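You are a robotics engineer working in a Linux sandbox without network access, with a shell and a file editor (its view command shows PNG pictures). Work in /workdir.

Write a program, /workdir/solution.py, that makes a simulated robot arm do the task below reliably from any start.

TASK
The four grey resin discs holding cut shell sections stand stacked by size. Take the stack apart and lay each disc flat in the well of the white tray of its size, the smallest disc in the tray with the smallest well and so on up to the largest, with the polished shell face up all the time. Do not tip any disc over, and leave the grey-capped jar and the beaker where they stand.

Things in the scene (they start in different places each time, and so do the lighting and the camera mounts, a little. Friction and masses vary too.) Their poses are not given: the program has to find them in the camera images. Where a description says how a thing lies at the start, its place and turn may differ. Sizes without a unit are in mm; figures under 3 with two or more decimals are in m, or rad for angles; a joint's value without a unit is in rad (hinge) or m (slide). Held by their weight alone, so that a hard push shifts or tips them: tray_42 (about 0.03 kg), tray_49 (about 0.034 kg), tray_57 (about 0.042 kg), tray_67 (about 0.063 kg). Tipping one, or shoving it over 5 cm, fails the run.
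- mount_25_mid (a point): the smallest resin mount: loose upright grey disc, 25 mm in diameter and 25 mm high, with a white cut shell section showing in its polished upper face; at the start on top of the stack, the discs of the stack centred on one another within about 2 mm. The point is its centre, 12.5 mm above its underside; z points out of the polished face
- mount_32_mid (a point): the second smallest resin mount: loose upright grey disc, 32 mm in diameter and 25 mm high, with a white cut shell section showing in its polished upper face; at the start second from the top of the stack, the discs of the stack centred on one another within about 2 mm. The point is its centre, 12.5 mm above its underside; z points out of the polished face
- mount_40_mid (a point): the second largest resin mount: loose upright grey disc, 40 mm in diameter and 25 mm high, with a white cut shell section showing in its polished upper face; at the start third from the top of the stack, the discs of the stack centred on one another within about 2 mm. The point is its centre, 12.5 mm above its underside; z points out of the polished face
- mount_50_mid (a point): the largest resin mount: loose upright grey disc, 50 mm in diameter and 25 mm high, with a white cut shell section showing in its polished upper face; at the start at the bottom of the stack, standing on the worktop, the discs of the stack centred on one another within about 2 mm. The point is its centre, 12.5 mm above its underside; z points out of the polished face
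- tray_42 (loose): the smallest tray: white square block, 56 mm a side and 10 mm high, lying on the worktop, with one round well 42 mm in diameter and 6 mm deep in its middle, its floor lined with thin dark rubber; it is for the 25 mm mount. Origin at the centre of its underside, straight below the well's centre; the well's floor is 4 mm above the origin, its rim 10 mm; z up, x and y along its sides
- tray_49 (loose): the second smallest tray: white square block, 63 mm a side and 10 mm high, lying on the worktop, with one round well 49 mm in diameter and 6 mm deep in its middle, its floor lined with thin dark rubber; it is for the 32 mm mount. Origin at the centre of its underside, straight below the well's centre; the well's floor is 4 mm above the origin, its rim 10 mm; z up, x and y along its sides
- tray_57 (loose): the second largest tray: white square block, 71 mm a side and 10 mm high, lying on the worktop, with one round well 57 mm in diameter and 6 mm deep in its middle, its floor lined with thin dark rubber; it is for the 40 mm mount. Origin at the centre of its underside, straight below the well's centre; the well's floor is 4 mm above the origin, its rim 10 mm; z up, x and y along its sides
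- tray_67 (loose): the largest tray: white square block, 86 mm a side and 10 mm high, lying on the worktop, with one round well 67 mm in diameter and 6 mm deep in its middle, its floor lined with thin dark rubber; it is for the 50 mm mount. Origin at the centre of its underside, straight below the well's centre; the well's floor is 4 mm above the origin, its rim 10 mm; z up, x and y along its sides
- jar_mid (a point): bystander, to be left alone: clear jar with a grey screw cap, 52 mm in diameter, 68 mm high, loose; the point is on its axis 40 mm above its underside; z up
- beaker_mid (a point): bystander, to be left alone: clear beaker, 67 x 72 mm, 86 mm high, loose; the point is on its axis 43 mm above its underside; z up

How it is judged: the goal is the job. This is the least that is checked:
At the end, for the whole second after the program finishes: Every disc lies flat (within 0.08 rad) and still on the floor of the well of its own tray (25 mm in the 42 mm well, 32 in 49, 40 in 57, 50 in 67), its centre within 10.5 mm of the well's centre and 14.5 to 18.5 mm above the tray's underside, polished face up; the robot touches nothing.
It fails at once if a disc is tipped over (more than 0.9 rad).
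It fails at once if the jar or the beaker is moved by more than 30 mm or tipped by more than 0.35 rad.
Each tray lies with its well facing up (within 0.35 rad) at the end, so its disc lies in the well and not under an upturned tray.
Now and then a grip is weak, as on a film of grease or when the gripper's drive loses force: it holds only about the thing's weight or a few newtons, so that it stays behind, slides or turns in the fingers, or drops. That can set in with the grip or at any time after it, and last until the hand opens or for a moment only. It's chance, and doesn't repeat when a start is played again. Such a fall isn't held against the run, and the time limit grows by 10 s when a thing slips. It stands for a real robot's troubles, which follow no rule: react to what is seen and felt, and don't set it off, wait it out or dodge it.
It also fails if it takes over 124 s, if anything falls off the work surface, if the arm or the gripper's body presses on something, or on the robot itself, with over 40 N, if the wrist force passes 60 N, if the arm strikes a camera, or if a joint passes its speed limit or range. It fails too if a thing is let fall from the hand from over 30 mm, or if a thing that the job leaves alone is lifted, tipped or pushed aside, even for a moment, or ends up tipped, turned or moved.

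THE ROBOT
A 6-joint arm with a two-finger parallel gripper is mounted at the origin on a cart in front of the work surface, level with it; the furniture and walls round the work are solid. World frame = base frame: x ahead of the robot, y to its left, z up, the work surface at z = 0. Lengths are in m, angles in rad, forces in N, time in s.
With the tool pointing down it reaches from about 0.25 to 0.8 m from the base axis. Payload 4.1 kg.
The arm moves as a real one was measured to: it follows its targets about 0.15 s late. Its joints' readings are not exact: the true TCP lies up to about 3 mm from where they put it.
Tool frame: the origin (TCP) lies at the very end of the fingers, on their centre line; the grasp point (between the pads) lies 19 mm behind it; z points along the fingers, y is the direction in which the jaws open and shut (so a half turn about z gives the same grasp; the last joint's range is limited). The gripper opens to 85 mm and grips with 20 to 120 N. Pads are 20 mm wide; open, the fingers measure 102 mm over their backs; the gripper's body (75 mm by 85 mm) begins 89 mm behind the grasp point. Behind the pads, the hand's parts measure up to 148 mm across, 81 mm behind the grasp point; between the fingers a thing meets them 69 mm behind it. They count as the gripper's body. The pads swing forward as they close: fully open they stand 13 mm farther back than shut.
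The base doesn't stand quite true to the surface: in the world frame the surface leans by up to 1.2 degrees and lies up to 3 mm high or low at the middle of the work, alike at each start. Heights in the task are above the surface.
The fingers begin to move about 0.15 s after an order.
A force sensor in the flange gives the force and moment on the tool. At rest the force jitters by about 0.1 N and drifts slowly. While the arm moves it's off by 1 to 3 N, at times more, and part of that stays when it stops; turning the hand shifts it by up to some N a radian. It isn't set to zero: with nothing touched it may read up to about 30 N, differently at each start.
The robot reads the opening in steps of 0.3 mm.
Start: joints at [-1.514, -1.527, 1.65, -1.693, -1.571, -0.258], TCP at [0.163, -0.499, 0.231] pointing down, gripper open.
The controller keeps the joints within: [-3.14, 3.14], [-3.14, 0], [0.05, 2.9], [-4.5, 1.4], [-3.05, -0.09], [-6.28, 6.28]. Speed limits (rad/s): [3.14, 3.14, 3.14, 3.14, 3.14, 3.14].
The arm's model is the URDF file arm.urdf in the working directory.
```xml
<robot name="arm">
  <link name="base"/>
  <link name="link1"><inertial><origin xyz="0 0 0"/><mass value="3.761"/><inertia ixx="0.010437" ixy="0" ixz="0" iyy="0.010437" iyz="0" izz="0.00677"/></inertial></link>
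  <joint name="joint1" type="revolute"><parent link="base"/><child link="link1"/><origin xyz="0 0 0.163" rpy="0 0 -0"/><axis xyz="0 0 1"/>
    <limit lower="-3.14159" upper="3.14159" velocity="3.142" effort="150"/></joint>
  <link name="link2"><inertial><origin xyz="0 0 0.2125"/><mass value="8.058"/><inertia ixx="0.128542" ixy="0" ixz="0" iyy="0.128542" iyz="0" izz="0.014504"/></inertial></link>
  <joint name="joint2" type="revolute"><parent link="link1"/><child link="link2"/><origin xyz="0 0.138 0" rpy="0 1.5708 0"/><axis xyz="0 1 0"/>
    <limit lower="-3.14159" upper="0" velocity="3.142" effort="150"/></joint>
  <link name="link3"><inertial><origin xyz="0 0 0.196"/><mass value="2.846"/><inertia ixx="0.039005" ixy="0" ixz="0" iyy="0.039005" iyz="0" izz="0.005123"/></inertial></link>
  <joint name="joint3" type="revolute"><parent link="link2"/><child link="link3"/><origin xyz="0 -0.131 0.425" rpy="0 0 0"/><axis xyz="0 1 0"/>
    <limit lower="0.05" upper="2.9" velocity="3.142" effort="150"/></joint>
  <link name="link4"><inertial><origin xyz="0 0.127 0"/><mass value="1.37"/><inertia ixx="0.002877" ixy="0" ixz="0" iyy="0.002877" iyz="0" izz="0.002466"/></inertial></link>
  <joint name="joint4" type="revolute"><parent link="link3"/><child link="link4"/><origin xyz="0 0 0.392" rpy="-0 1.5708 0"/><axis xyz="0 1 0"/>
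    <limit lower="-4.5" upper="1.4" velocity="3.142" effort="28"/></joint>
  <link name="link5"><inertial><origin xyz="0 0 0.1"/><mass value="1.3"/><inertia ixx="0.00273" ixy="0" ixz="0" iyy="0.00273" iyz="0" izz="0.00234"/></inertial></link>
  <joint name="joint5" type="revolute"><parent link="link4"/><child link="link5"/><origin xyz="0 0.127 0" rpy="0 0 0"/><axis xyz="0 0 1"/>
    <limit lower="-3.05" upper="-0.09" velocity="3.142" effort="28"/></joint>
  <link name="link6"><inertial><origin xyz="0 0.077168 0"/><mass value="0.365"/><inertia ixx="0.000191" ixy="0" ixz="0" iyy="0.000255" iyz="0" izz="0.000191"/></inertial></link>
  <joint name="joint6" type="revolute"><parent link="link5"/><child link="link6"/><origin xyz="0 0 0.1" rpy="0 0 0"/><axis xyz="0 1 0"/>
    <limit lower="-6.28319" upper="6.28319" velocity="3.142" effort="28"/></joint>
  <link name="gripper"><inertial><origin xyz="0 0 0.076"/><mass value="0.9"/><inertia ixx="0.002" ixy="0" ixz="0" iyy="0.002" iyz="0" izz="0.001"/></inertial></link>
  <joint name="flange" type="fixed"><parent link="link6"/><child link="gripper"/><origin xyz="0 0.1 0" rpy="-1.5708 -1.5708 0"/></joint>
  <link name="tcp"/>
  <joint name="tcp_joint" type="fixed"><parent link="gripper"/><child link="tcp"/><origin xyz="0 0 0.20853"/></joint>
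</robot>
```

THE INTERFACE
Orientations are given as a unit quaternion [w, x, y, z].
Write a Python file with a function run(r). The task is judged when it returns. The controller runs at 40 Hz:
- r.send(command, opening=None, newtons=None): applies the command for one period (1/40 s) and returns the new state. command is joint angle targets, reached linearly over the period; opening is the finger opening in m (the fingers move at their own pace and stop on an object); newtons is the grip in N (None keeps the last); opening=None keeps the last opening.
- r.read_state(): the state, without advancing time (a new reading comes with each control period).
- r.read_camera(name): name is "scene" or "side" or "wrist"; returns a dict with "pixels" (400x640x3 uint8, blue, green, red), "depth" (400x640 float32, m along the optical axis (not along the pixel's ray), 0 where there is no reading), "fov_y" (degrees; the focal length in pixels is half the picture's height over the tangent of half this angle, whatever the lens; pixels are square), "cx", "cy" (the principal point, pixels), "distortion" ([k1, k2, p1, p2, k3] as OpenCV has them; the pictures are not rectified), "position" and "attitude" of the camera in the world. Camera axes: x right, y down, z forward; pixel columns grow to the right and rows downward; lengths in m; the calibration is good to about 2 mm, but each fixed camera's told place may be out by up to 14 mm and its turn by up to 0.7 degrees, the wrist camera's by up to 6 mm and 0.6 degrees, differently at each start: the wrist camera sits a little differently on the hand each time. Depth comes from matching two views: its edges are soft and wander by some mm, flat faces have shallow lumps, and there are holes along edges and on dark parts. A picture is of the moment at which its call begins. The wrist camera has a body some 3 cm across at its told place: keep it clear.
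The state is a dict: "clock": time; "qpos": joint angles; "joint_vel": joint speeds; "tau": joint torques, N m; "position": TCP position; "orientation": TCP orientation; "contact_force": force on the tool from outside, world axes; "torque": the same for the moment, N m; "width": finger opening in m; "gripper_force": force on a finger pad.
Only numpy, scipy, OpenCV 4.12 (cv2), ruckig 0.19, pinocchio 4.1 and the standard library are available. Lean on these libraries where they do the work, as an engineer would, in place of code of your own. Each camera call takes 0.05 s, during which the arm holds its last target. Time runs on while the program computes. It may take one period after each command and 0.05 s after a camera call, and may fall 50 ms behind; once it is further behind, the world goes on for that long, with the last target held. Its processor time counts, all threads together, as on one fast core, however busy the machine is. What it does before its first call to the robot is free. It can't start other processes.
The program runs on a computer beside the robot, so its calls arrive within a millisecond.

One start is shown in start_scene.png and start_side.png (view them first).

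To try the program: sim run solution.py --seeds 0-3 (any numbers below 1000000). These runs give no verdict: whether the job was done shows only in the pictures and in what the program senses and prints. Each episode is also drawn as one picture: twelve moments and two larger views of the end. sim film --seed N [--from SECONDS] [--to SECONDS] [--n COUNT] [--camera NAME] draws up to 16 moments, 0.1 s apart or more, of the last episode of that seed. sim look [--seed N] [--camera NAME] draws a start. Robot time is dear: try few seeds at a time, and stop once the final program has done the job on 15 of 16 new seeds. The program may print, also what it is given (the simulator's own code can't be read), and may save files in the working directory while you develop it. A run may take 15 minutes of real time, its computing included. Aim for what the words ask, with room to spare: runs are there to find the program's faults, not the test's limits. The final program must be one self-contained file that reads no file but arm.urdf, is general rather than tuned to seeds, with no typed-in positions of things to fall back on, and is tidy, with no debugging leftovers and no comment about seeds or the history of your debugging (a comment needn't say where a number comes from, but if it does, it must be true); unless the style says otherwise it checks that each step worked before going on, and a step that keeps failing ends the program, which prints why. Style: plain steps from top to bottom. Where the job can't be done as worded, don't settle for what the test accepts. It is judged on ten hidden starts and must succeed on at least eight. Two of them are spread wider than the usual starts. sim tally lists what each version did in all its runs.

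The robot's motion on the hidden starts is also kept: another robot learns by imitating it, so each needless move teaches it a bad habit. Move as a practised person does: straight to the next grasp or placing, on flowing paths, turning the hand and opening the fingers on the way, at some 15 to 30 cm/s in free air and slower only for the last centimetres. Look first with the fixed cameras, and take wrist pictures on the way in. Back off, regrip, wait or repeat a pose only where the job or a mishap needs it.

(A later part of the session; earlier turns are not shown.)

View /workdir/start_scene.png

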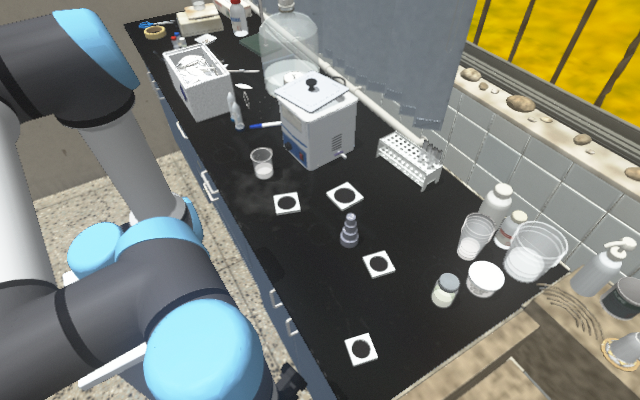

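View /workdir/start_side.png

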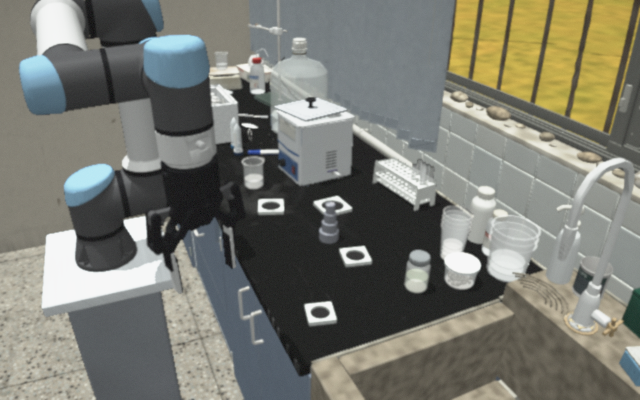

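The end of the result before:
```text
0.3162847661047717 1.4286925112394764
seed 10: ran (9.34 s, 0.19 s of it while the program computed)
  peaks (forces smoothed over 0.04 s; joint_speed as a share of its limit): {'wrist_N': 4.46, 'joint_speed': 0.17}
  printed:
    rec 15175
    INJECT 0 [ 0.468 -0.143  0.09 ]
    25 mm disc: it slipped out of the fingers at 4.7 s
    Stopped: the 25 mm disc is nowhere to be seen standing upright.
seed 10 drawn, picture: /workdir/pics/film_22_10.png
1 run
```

```bash
cd /workdir; python3 plot.py 15175; sim film --seed 10 --from 4.5 --to 6 --n 12 --camera wrist
```

View /workdir/m2.png

```text
picture: /workdir/pics/part_0_10.png
```

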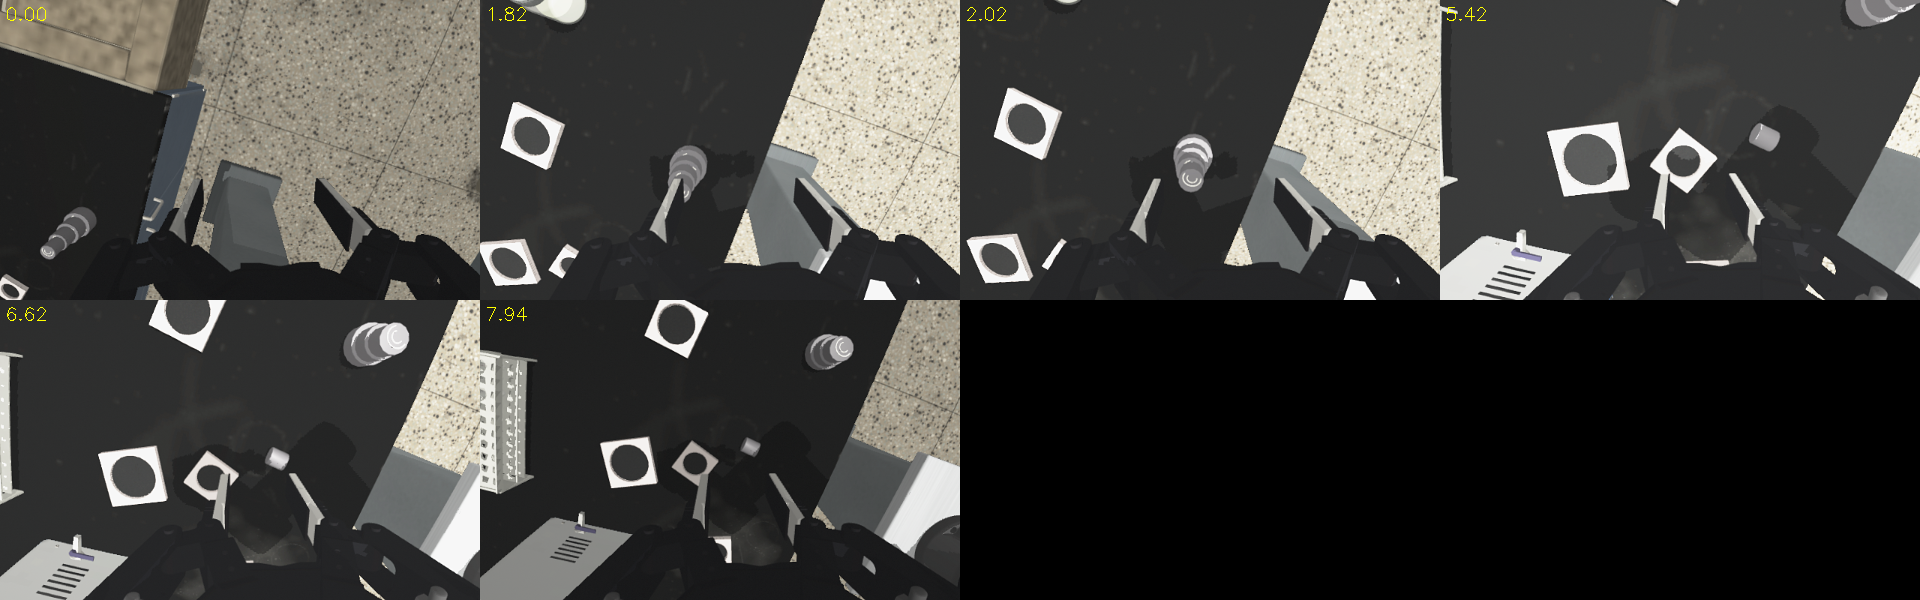

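```bash
cd /workdir; (cat solution.py rec.py inj.py; echo "WHERE={1:.075,2:.085,3:.10}") > dev_drop.py; sim run dev_drop.py --seeds 10; python3 plot.py 15175 7 60
```

View /workdir/m2.png

```text
seed 10: ran (27.33 s, 0.43 s of it while the program computed)
  peaks (forces smoothed over 0.04 s; joint_speed as a share of its limit): {'wrist_N': 9.54, 'joint_speed': 0.22}
  printed:
    rec 15175
    25 mm disc: lies in its well, 0.6 mm off centre
    INJECT 1 [0.449 0.071 0.055]
    32 mm disc: it slipped out of the fingers at 11.9 s
    32 mm disc: lies in its well, 7.3 mm off centre
    INJECT 2 [ 0.551 -0.23   0.056]
    40 mm disc: it slipped out of the fingers at 17.3 s
    40 mm disc: lies in its well, 7.4 mm off centre
    INJECT 3 [ 0.583 -0.058  0.047]
    50 mm disc: it slipped out of the fingers at 22.4 s
    Stopped: the 50 mm disc is nowhere to be seen standing upright.
seed 10 drawn, picture: /workdir/pics/film_23_10.png
1 run
```

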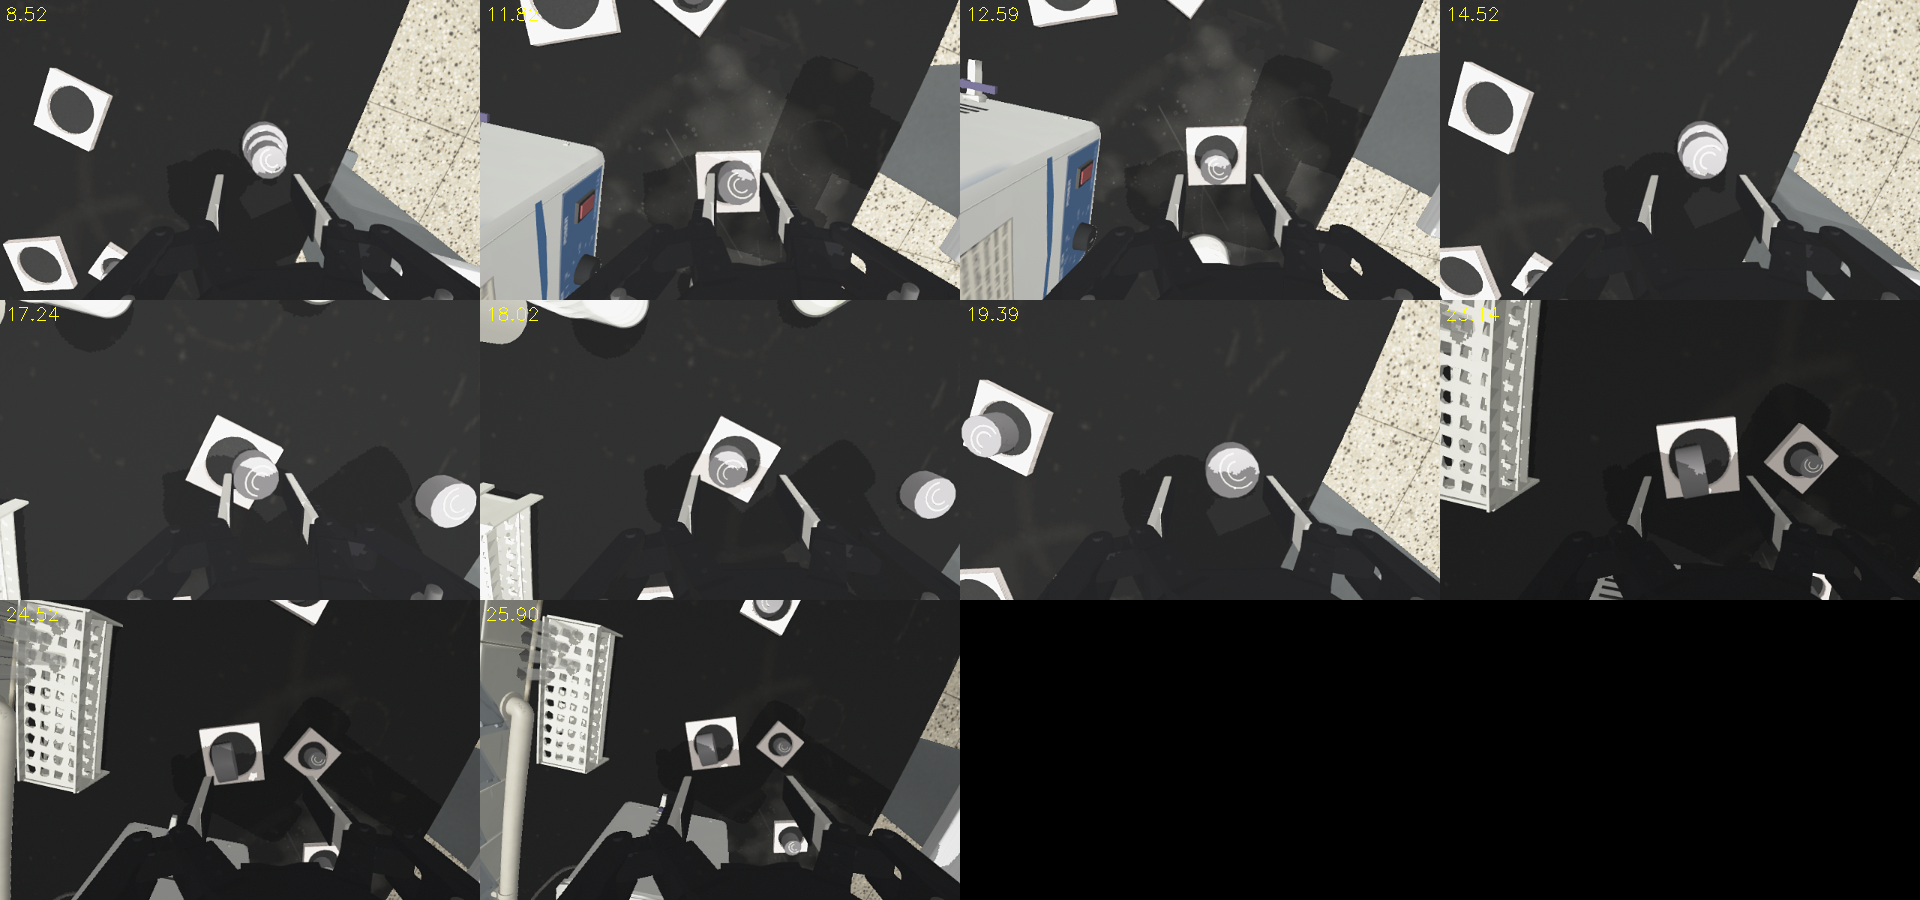

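```bash
cd /workdir; sim run solution.py --seeds 100-107 | grep -v printed
```

```text
seed 100: ran (26.77 s, 0.49 s of it while the program computed)
  peaks (forces smoothed over 0.04 s; joint_speed as a share of its limit): {'wrist_N': 9.92, 'joint_speed': 0.24}
    25 mm disc: lies in its well, 2.1 mm off centre
    32 mm disc: lies in its well, 1.8 mm off centre
    40 mm disc: lies in its well, 2.0 mm off centre
    50 mm disc: lies in its well, 0.6 mm off centre
seed 101: ran (34.28 s, 0.47 s of it while the program computed)
  peaks (forces smoothed over 0.04 s; joint_speed as a share of its limit): {'wrist_N': 8.6, 'joint_speed': 0.23}
    25 mm disc: lies in its well, 0.4 mm off centre
    32 mm disc: the grip is weak at 11.0 s
    32 mm disc: lies in its well, 0.2 mm off centre
    40 mm disc: lies in its well, 0.5 mm off centre
    50 mm disc: lies in its well, 0.2 mm off centre
seed 102: ran (29.07 s, 0.47 s of it while the program computed)
  peaks (forces smoothed over 0.04 s; joint_speed as a share of its limit): {'wrist_N': 9.19, 'joint_speed': 0.54}
    25 mm disc: lies in its well, 1.1 mm off centre
    32 mm disc: lies in its well, 1.1 mm off centre
    40 mm disc: lies in its well, 0.2 mm off centre
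    50 mm disc: lies in its well, 0.2 mm off centre
seed 103: ran (28.34 s, 0.47 s of it while the program computed)
  peaks (forces smoothed over 0.04 s; joint_speed as a share of its limit): {'wrist_N': 9.17, 'joint_speed': 0.35}
    25 mm disc: lies in its well, 0.4 mm off centre
    32 mm disc: lies in its well, 0.1 mm off centre
    40 mm disc: lies in its well, 0.7 mm off centre
    50 mm disc: lies in its well, 1.1 mm off centre
seed 104: ran (27.25 s, 0.28 s of it while the program computed)
  peaks (forces smoothed over 0.04 s; joint_speed as a share of its limit): {'wrist_N': 8.26, 'joint_speed': 0.39}
    25 mm disc: lies in its well, 0.8 mm off centre
    32 mm disc: lies in its well, 0.1 mm off centre
    40 mm disc: lies in its well, 0.1 mm off centre
    50 mm disc: lies in its well, 0.3 mm off centre
seed 105: ran (27.48 s, 0.33 s of it while the program computed)
  peaks (forces smoothed over 0.04 s; joint_speed as a share of its limit): {'wrist_N': 8.55, 'joint_speed': 0.25}
    25 mm disc: lies in its well, 1.9 mm off centre
    32 mm disc: lies in its well, 0.8 mm off centre
    40 mm disc: lies in its well, 0.8 mm off centre
    50 mm disc: lies in its well, 0.6 mm off centre
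seed 106: ran (26.77 s, 0.17 s of it while the program computed)
  peaks (forces smoothed over 0.04 s; joint_speed as a share of its limit): {'wrist_N': 8.74, 'joint_speed': 0.22}
    25 mm disc: lies in its well, 0.4 mm off centre
    32 mm disc: lies in its well, 0.3 mm off centre
    40 mm disc: lies in its well, 0.3 mm off centre
    50 mm disc: lies in its well, 0.5 mm off centre
seed 107: ran (26.62 s, 0.15 s of it while the program computed)
  peaks (forces smoothed over 0.04 s; joint_speed as a share of its limit): {'wrist_N': 9.07, 'joint_speed': 0.2}
    25 mm disc: lies in its well, 0.6 mm off centre
    32 mm disc: lies in its well, 0.5 mm off centre
    40 mm disc: lies in its well, 0.6 mm off centre
    50 mm disc: lies in its well, 0.5 mm off centre
seed 100 drawn, picture: /workdir/pics/film_31_100.png
seed 101 drawn, picture: /workdir/pics/film_31_101.png
seed 102 drawn, picture: /workdir/pics/film_31_102.png
seed 103 drawn, picture: /workdir/pics/film_31_103.png
seed 104 drawn, picture: /workdir/pics/film_31_104.png
seed 105 drawn, picture: /workdir/pics/film_31_105.png
seed 106 drawn, picture: /workdir/pics/film_31_106.png
seed 107 drawn, picture: /workdir/pics/film_31_107.png
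8 run
```

```bash
cd /workdir; sim run solution.py --seeds 108-115 | grep -v -e printed -e drawn; python3 - <<'E'
import cv2,glob,numpy as np
for k,r in enumerate((range(100,108),range(108,116))):
    a=[cv2.putText(cv2.resize(cv2.imread(glob.glob(f'pics/film_*_{s}.png')[0])[675+130:675+400,600+180:1200-60],None,fx=2.2,fy=2.2,interpolation=cv2.INTER_CUBIC),str(s),(10,30),0,1,(0,255,255),2) for s in r]
    cv2.imwrite(f'e{k}.png',np.vstack([np.hstack(a[i:i+2]) for i in(0,2,4,6)]))
E
```

View /workdir/e0.png

View /workdir/e1.png

```text
seed 108: ran (27.0 s, 0.35 s of it while the program computed)
  peaks (forces smoothed over 0.04 s; joint_speed as a share of its limit): {'wrist_N': 9.03, 'joint_speed': 0.25}
    25 mm disc: lies in its well, 0.4 mm off centre
    32 mm disc: lies in its well, 0.0 mm off centre
    40 mm disc: lies in its well, 0.2 mm off centre
    50 mm disc: lies in its well, 0.3 mm off centre
seed 109: ran (28.8 s, 0.4 s of it while the program computed)
  peaks (forces smoothed over 0.04 s; joint_speed as a share of its limit): {'wrist_N': 7.6, 'joint_speed': 0.53}
    25 mm disc: lies in its well, 0.5 mm off centre
    32 mm disc: lies in its well, 0.4 mm off centre
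    40 mm disc: lies in its well, 0.1 mm off centre
    50 mm disc: lies in its well, 0.5 mm off centre
seed 110: ran (31.27 s, 0.42 s of it while the program computed)
  peaks (forces smoothed over 0.04 s; joint_speed as a share of its limit): {'wrist_N': 7.66, 'joint_speed': 0.49}
    25 mm disc: lies in its well, 1.4 mm off centre
    32 mm disc: lies in its well, 0.1 mm off centre
    40 mm disc: lies in its well, 0.5 mm off centre
    50 mm disc: lies in its well, 0.4 mm off centre
seed 111: ran (26.07 s, 0.35 s of it while the program computed)
  peaks (forces smoothed over 0.04 s; joint_speed as a share of its limit): {'wrist_N': 9.47, 'joint_speed': 0.18}
    25 mm disc: lies in its well, 0.4 mm off centre
    32 mm disc: lies in its well, 0.3 mm off centre
    40 mm disc: lies in its well, 0.4 mm off centre
    50 mm disc: lies in its well, 0.3 mm off centre
seed 112: ran (27.68 s, 0.11 s of it while the program computed)
  peaks (forces smoothed over 0.04 s; joint_speed as a share of its limit): {'wrist_N': 9.56, 'joint_speed': 0.21}
    25 mm disc: lies in its well, 1.8 mm off centre
    32 mm disc: lies in its well, 1.7 mm off centre
    40 mm disc: lies in its well, 0.9 mm off centre
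    50 mm disc: lies in its well, 0.7 mm off centre
seed 113: ran (29.62 s, 0.15 s of it while the program computed)
  peaks (forces smoothed over 0.04 s; joint_speed as a share of its limit): {'wrist_N': 9.11, 'joint_speed': 0.22}
    25 mm disc: lies in its well, 0.4 mm off centre
    32 mm disc: lies in its well, 0.4 mm off centre
    40 mm disc: lies in its well, 0.2 mm off centre
    50 mm disc: lies in its well, 0.3 mm off centre
seed 114: ran (25.98 s, 0.53 s of it while the program computed)
  peaks (forces smoothed over 0.04 s; joint_speed as a share of its limit): {'wrist_N': 9.4, 'joint_speed': 0.38}
    25 mm disc: lies in its well, 0.2 mm off centre
    32 mm disc: lies in its well, 0.5 mm off centre
    40 mm disc: lies in its well, 0.4 mm off centre
    50 mm disc: lies in its well, 0.1 mm off centre
seed 115: ran (30.29 s, 0.34 s of it while the program computed)
  peaks (forces smoothed over 0.04 s; joint_speed as a share of its limit): {'wrist_N': 8.39, 'joint_speed': 0.22}
    25 mm disc: lies in its well, 0.8 mm off centre
    32 mm disc: lies in its well, 0.6 mm off centre
    40 mm disc: the grip is weak at 16.7 s
    40 mm disc: lies in its well, 0.3 mm off centre
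    50 mm disc: lies in its well, 0.9 mm off centre
8 run
```

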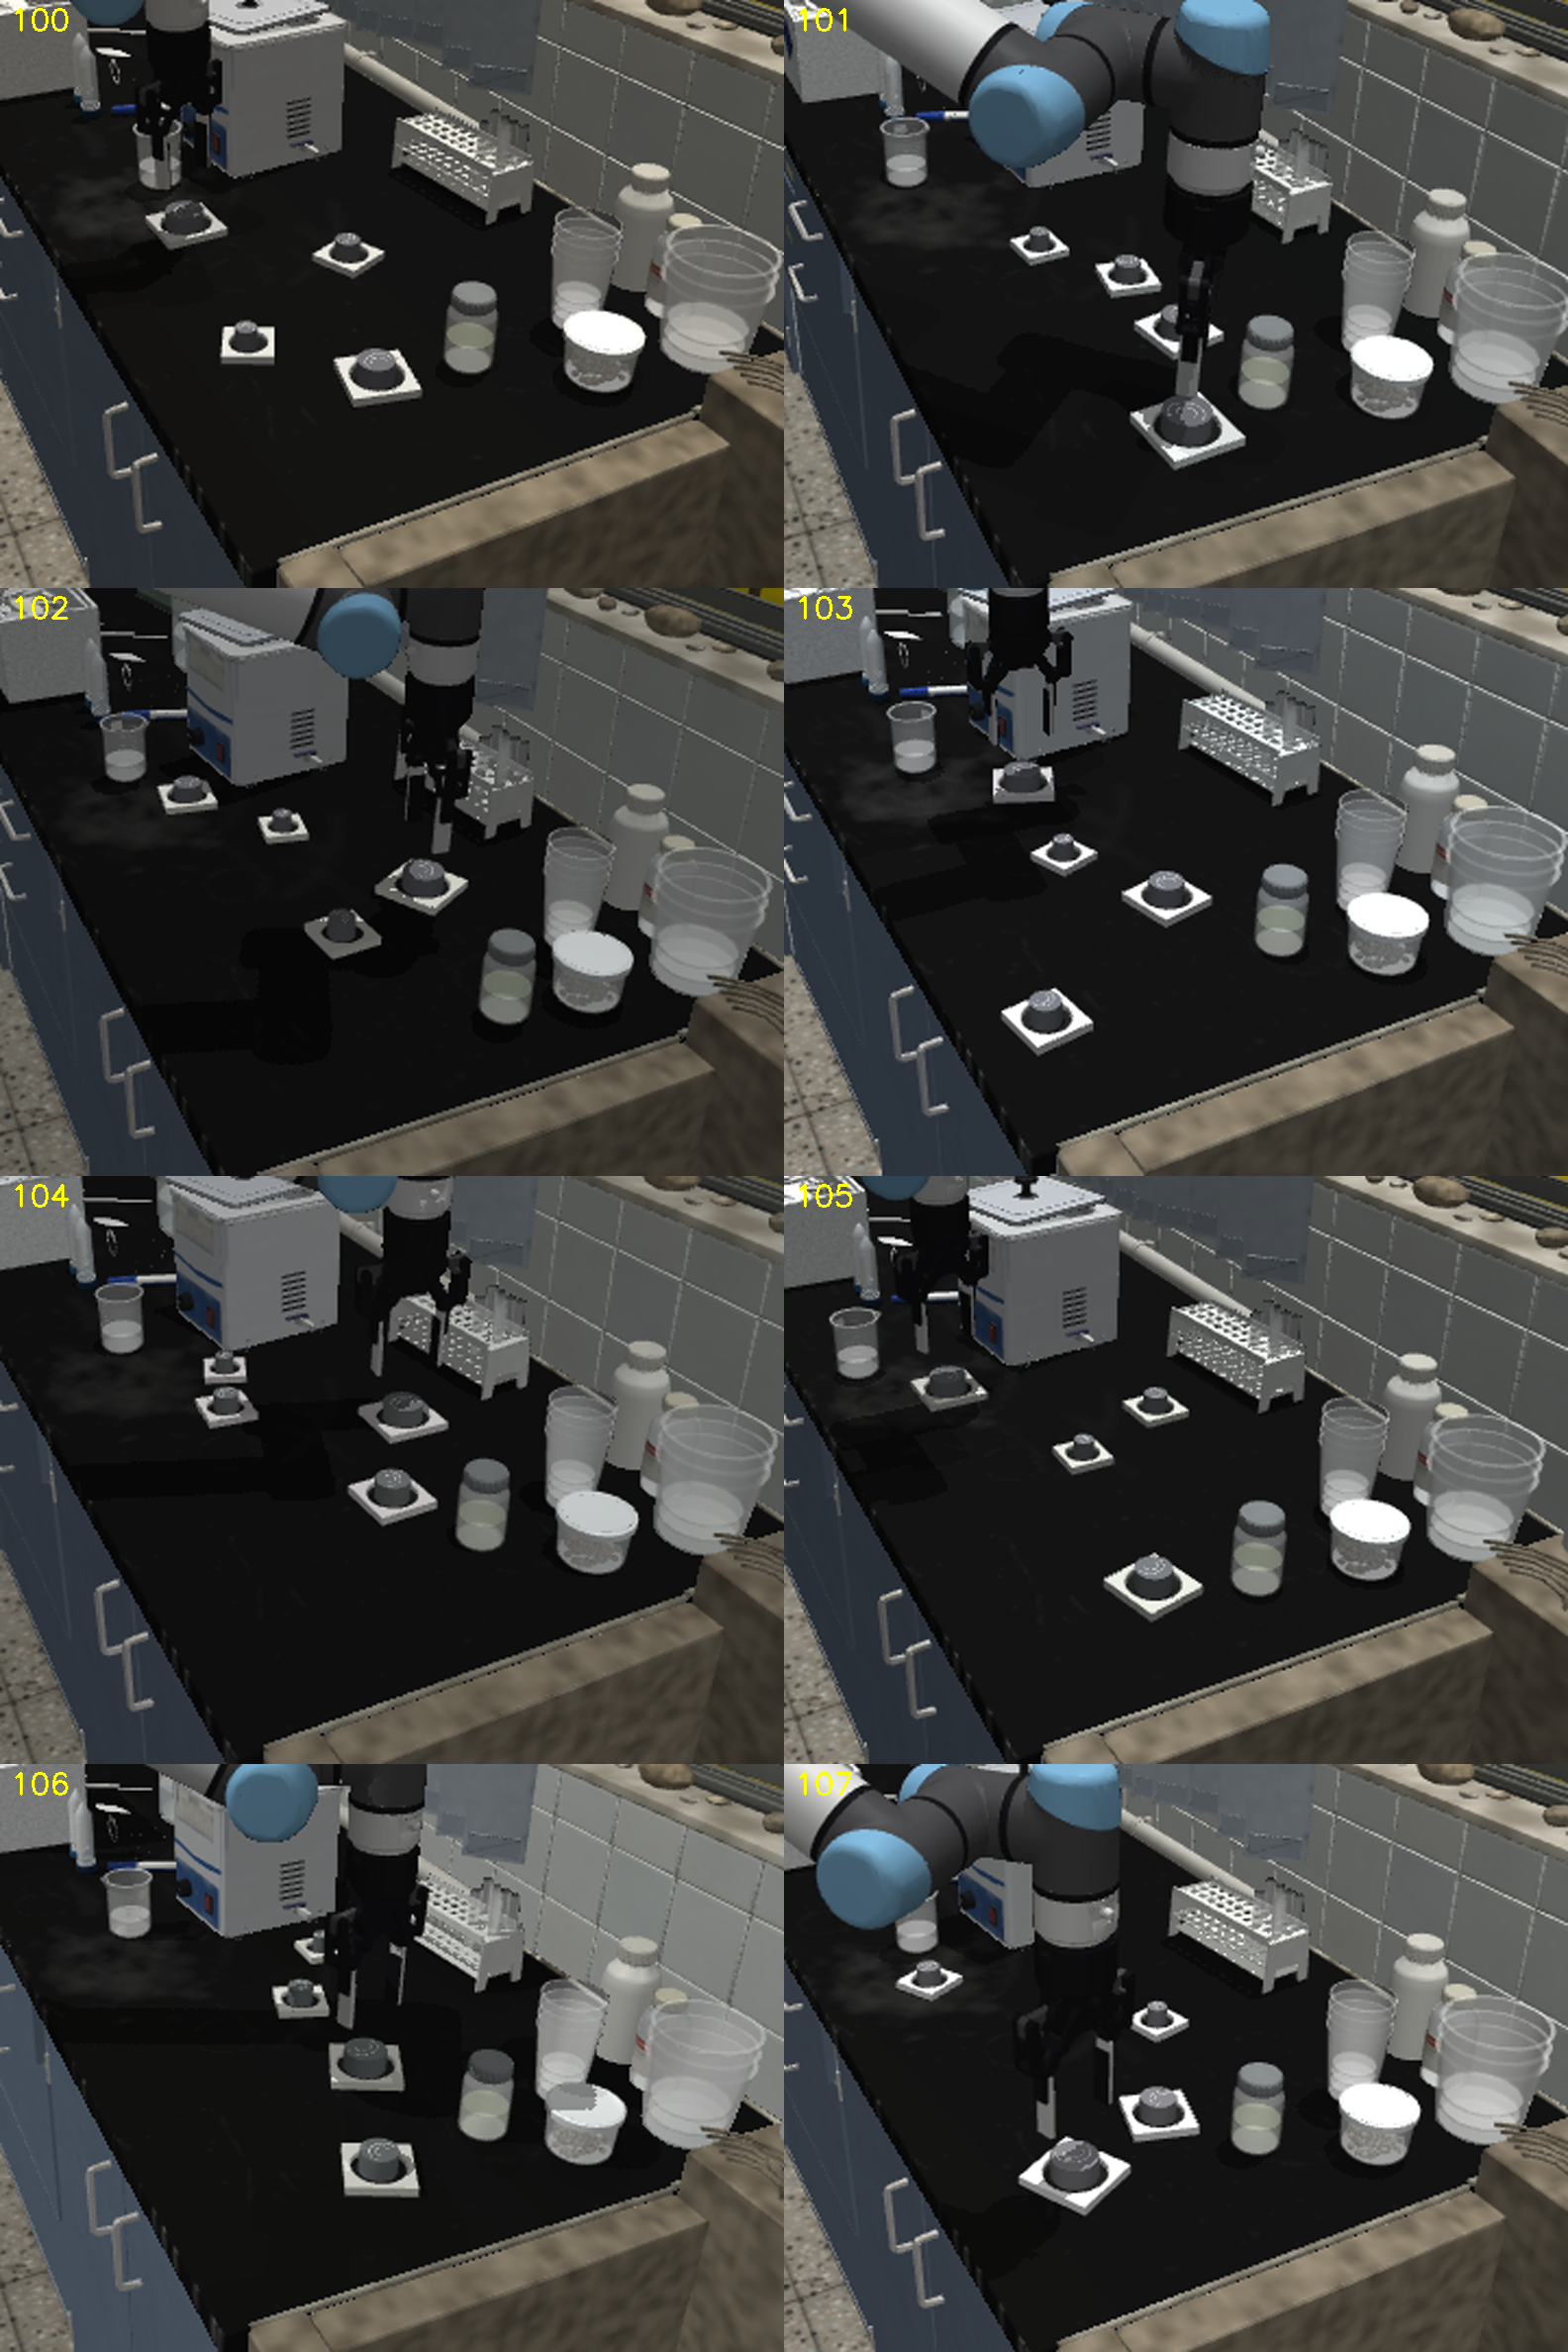

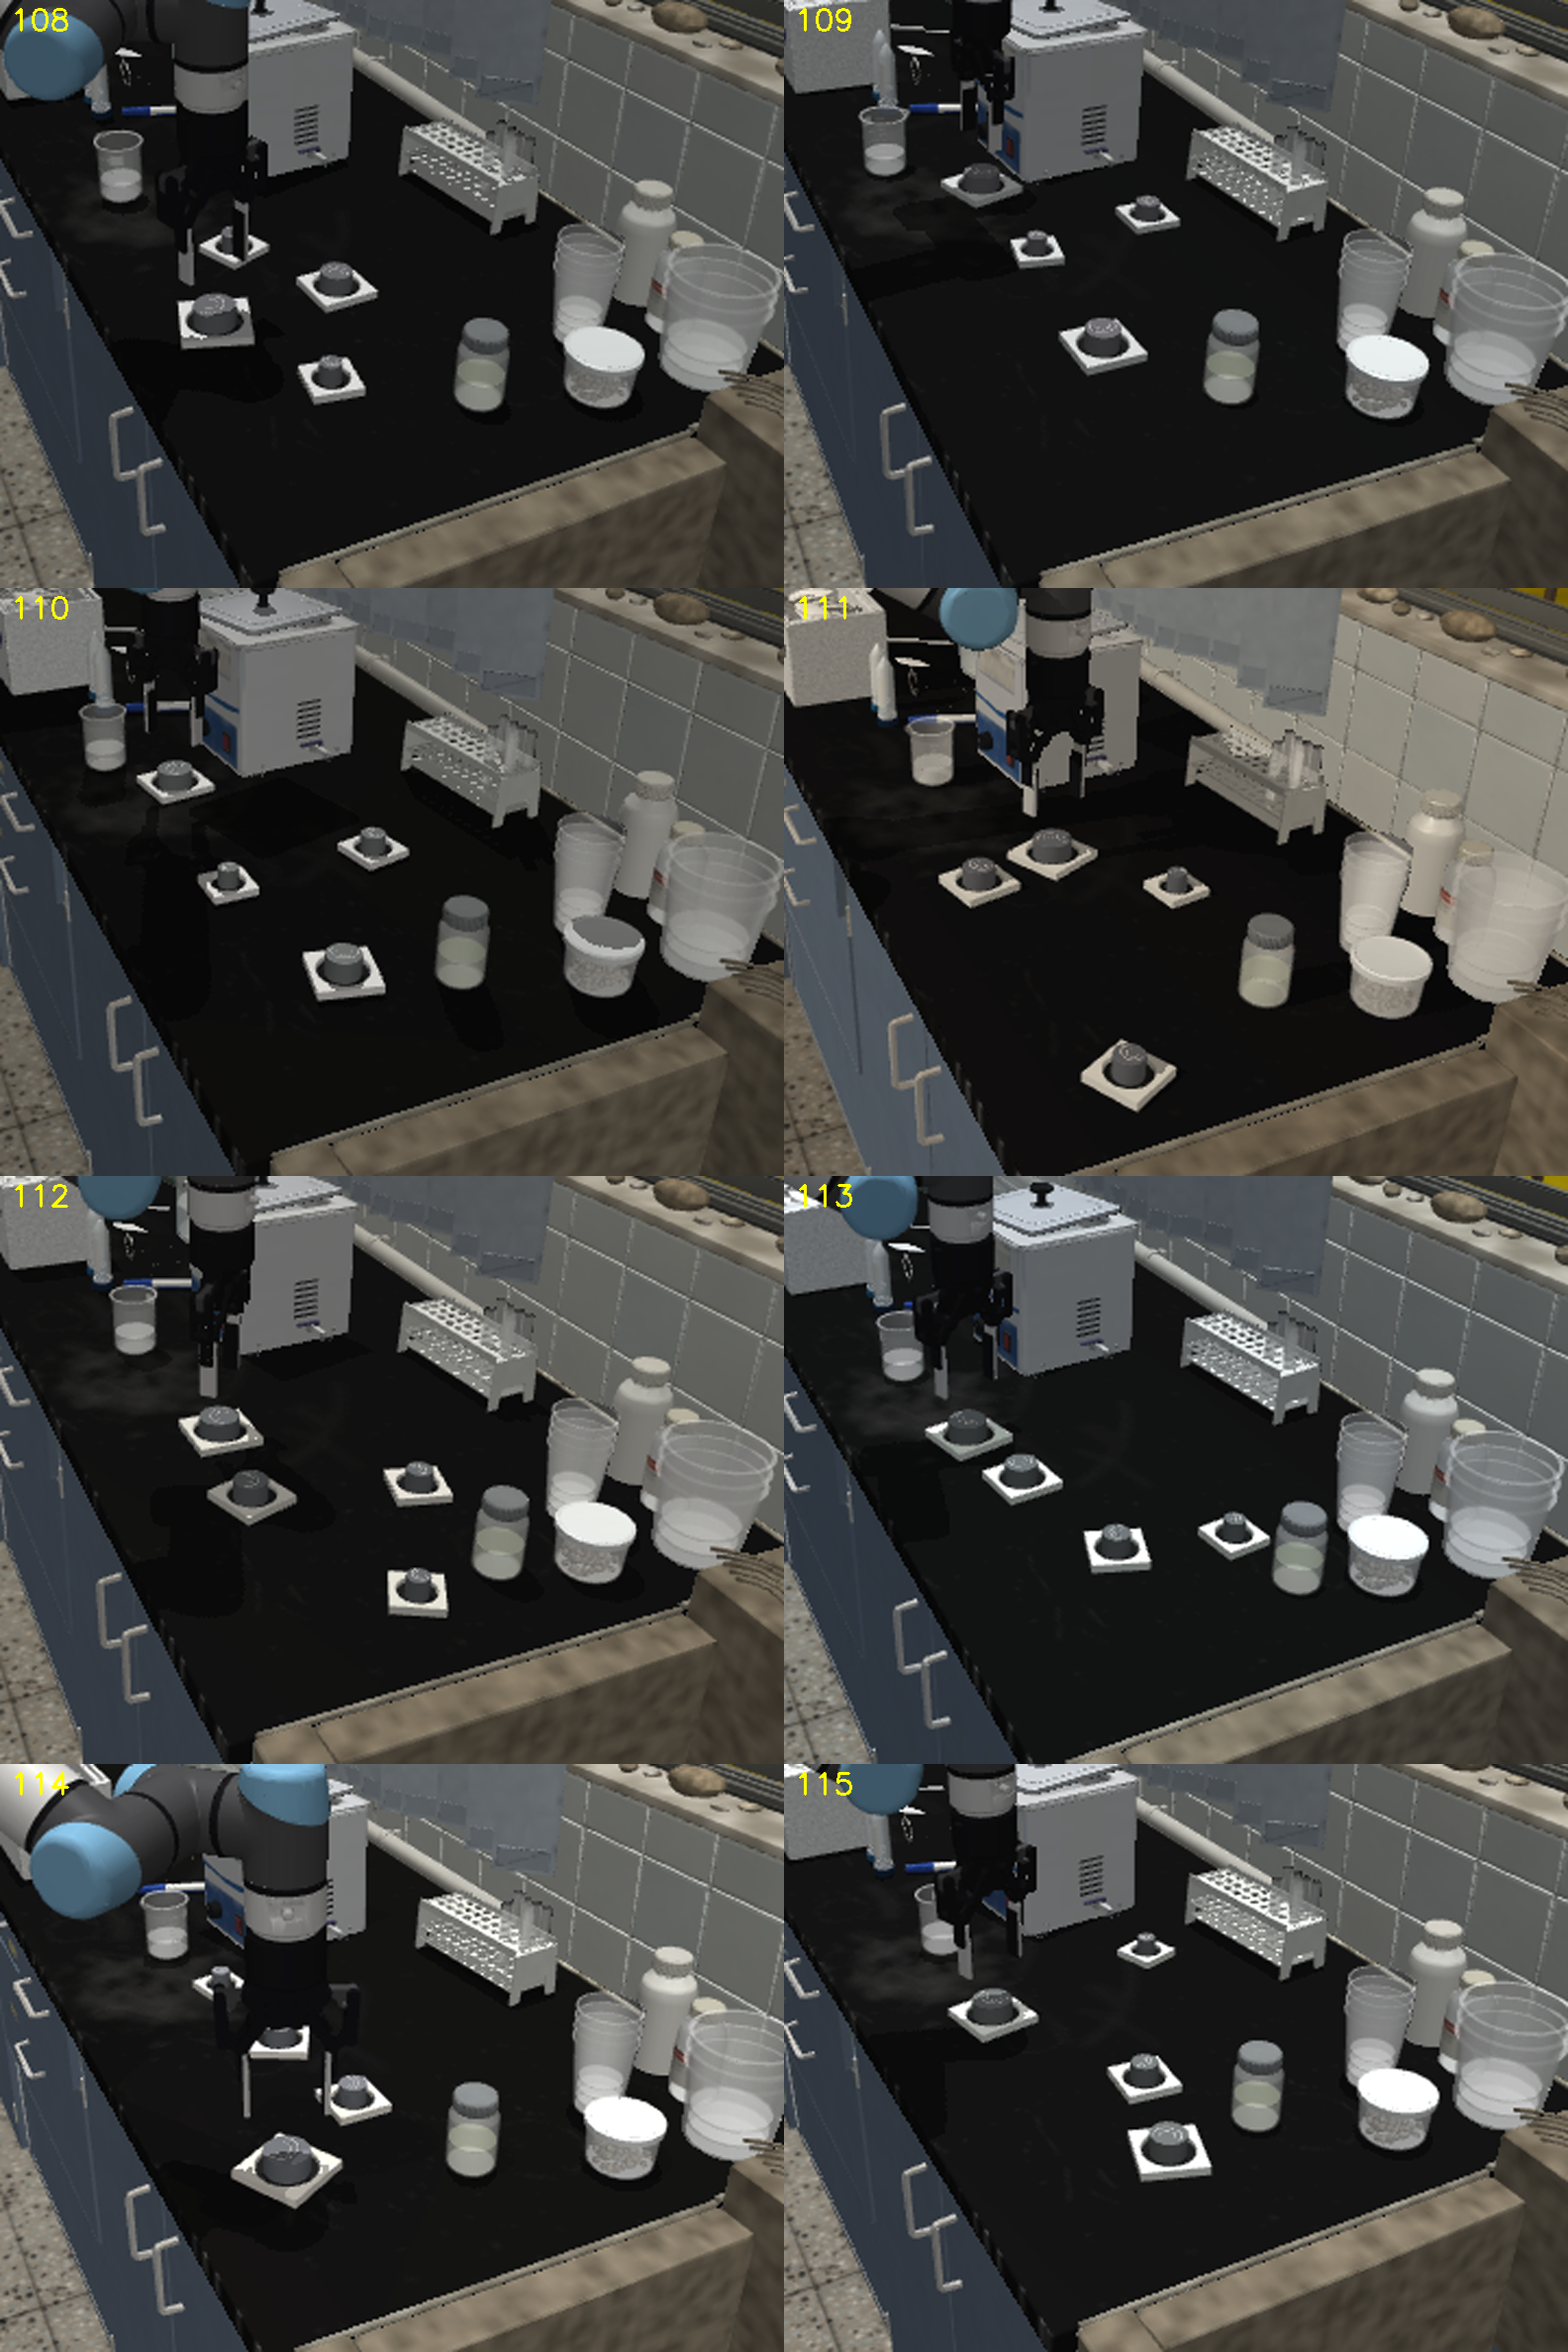

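```bash
cd /workdir; for p in 100:26.7 103:28.3 109:28.7 110:31.2 113:29.6 101:34.2; do sim film --seed ${p%:*} --from 0 --to ${p#*:} --n 2 --camera side; done > f.txt; cat f.txt; python3 - <<'E'
import cv2,numpy as np
o=[]
for l in open('f.txt'):
    a=cv2.imread(l.split()[-1]);print(a.shape)
    cols=np.flatnonzero(a.max((0,2))>0);w=(cols.max()+1)//2
    A,B=[cv2.cvtColor(a[:,k*w:(k+1)*w],cv2.COLOR_BGR2GRAY) for k in(0,1)]
    o.append(cv2.resize(np.dstack([A,A,B]),(800,600),interpolation=cv2.INTER_CUBIC))
cv2.imwrite('m.png',np.vstack([np.hstack(o[i:i+2]) for i in(0,2,4)]))
E
sim tally solution.py; grep -n "print(" solution.py
```

View /workdir/m.png

```text
picture: /workdir/pics/part_1_100.png
picture: /workdir/pics/part_2_103.png
picture: /workdir/pics/part_3_109.png
picture: /workdir/pics/part_4_110.png
picture: /workdir/pics/part_5_113.png
picture: /workdir/pics/part_6_101.png
(450, 1200, 3)
(450, 1200, 3)
(450, 1200, 3)
(450, 1200, 3)
(450, 1200, 3)
(450, 1200, 3)
version 1, grab.py: 6 runs, on seeds 1-6; peak wrist force 0 N, highest fall 0 mm, largest shift of a thing to be left alone 0 mm
version 2, dev.py: 1 runs, on seeds 1; peak wrist force 0 N, highest fall 0 mm, largest shift of a thing to be left alone 0 mm
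version 3, dev.py: 1 runs, on seeds 1; peak wrist force 12 N, highest fall 0 mm, largest shift of a thing to be left alone 0 mm
version 4, dev.py: 4 runs, on seeds 2-5; peak wrist force 13 N, highest fall 0 mm, largest shift of a thing to be left alone 0 mm
version 5, dev.py: 8 runs, on seeds 6-13; peak wrist force 10 N, highest fall 0 mm, largest shift of a thing to be left alone 0 mm
version 6, dev_drop.py: 1 runs, on seeds 13; peak wrist force 8 N, highest fall 23 mm, largest shift of a thing to be left alone 0 mm
version 7, dev_drop.py: 1 runs, on seeds 10; peak wrist force 4 N, highest fall 51 mm, largest shift of a thing to be left alone 0 mm
version 8, dev_drop.py: 1 runs, on seeds 10; peak wrist force 10 N, highest fall 27 mm, largest shift of a thing to be left alone 0 mm
version 9, solution.py as it stands: 16 runs, on seeds 100-115; peak wrist force 10 N, highest fall 0 mm, largest shift of a thing to be left alone 0 mm
679:        print(f"{name(i)}: the grip is weak at {arm.state['clock']:.1f} s")
798:                    print(f"{name(i)}: {mishap} at {arm.state['clock']:.1f} s")
803:            print(f"{name(i)}: lies in its well, {1000 * distance(scene.discs[i], scene.trays[i]):.1f} mm off centre")
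806:        print(f"Stopped: {failure}.")
```

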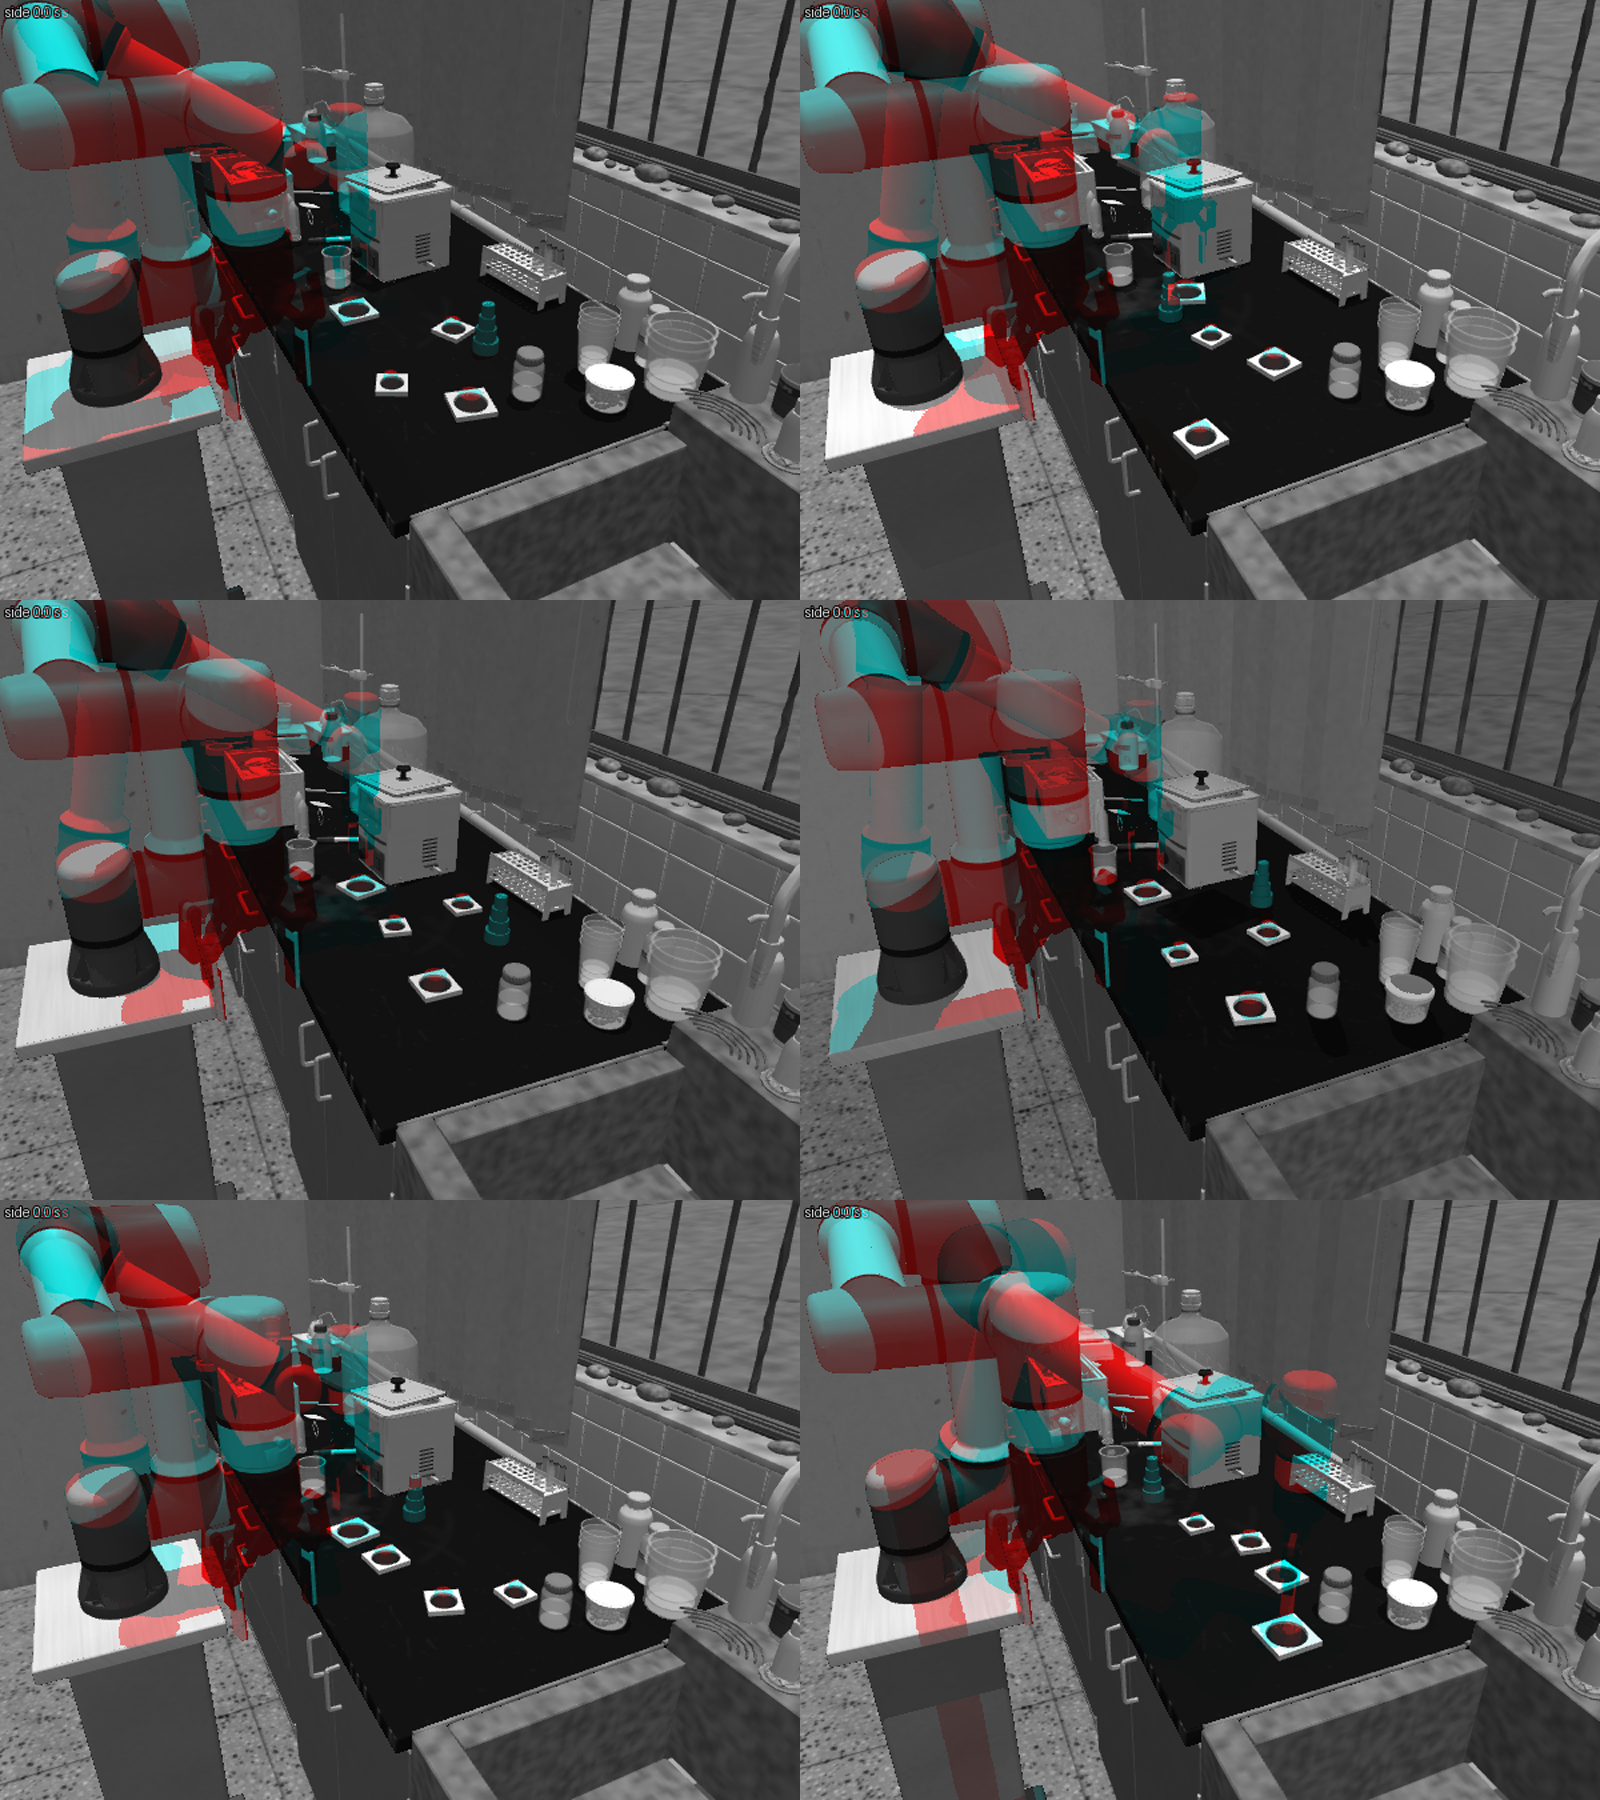

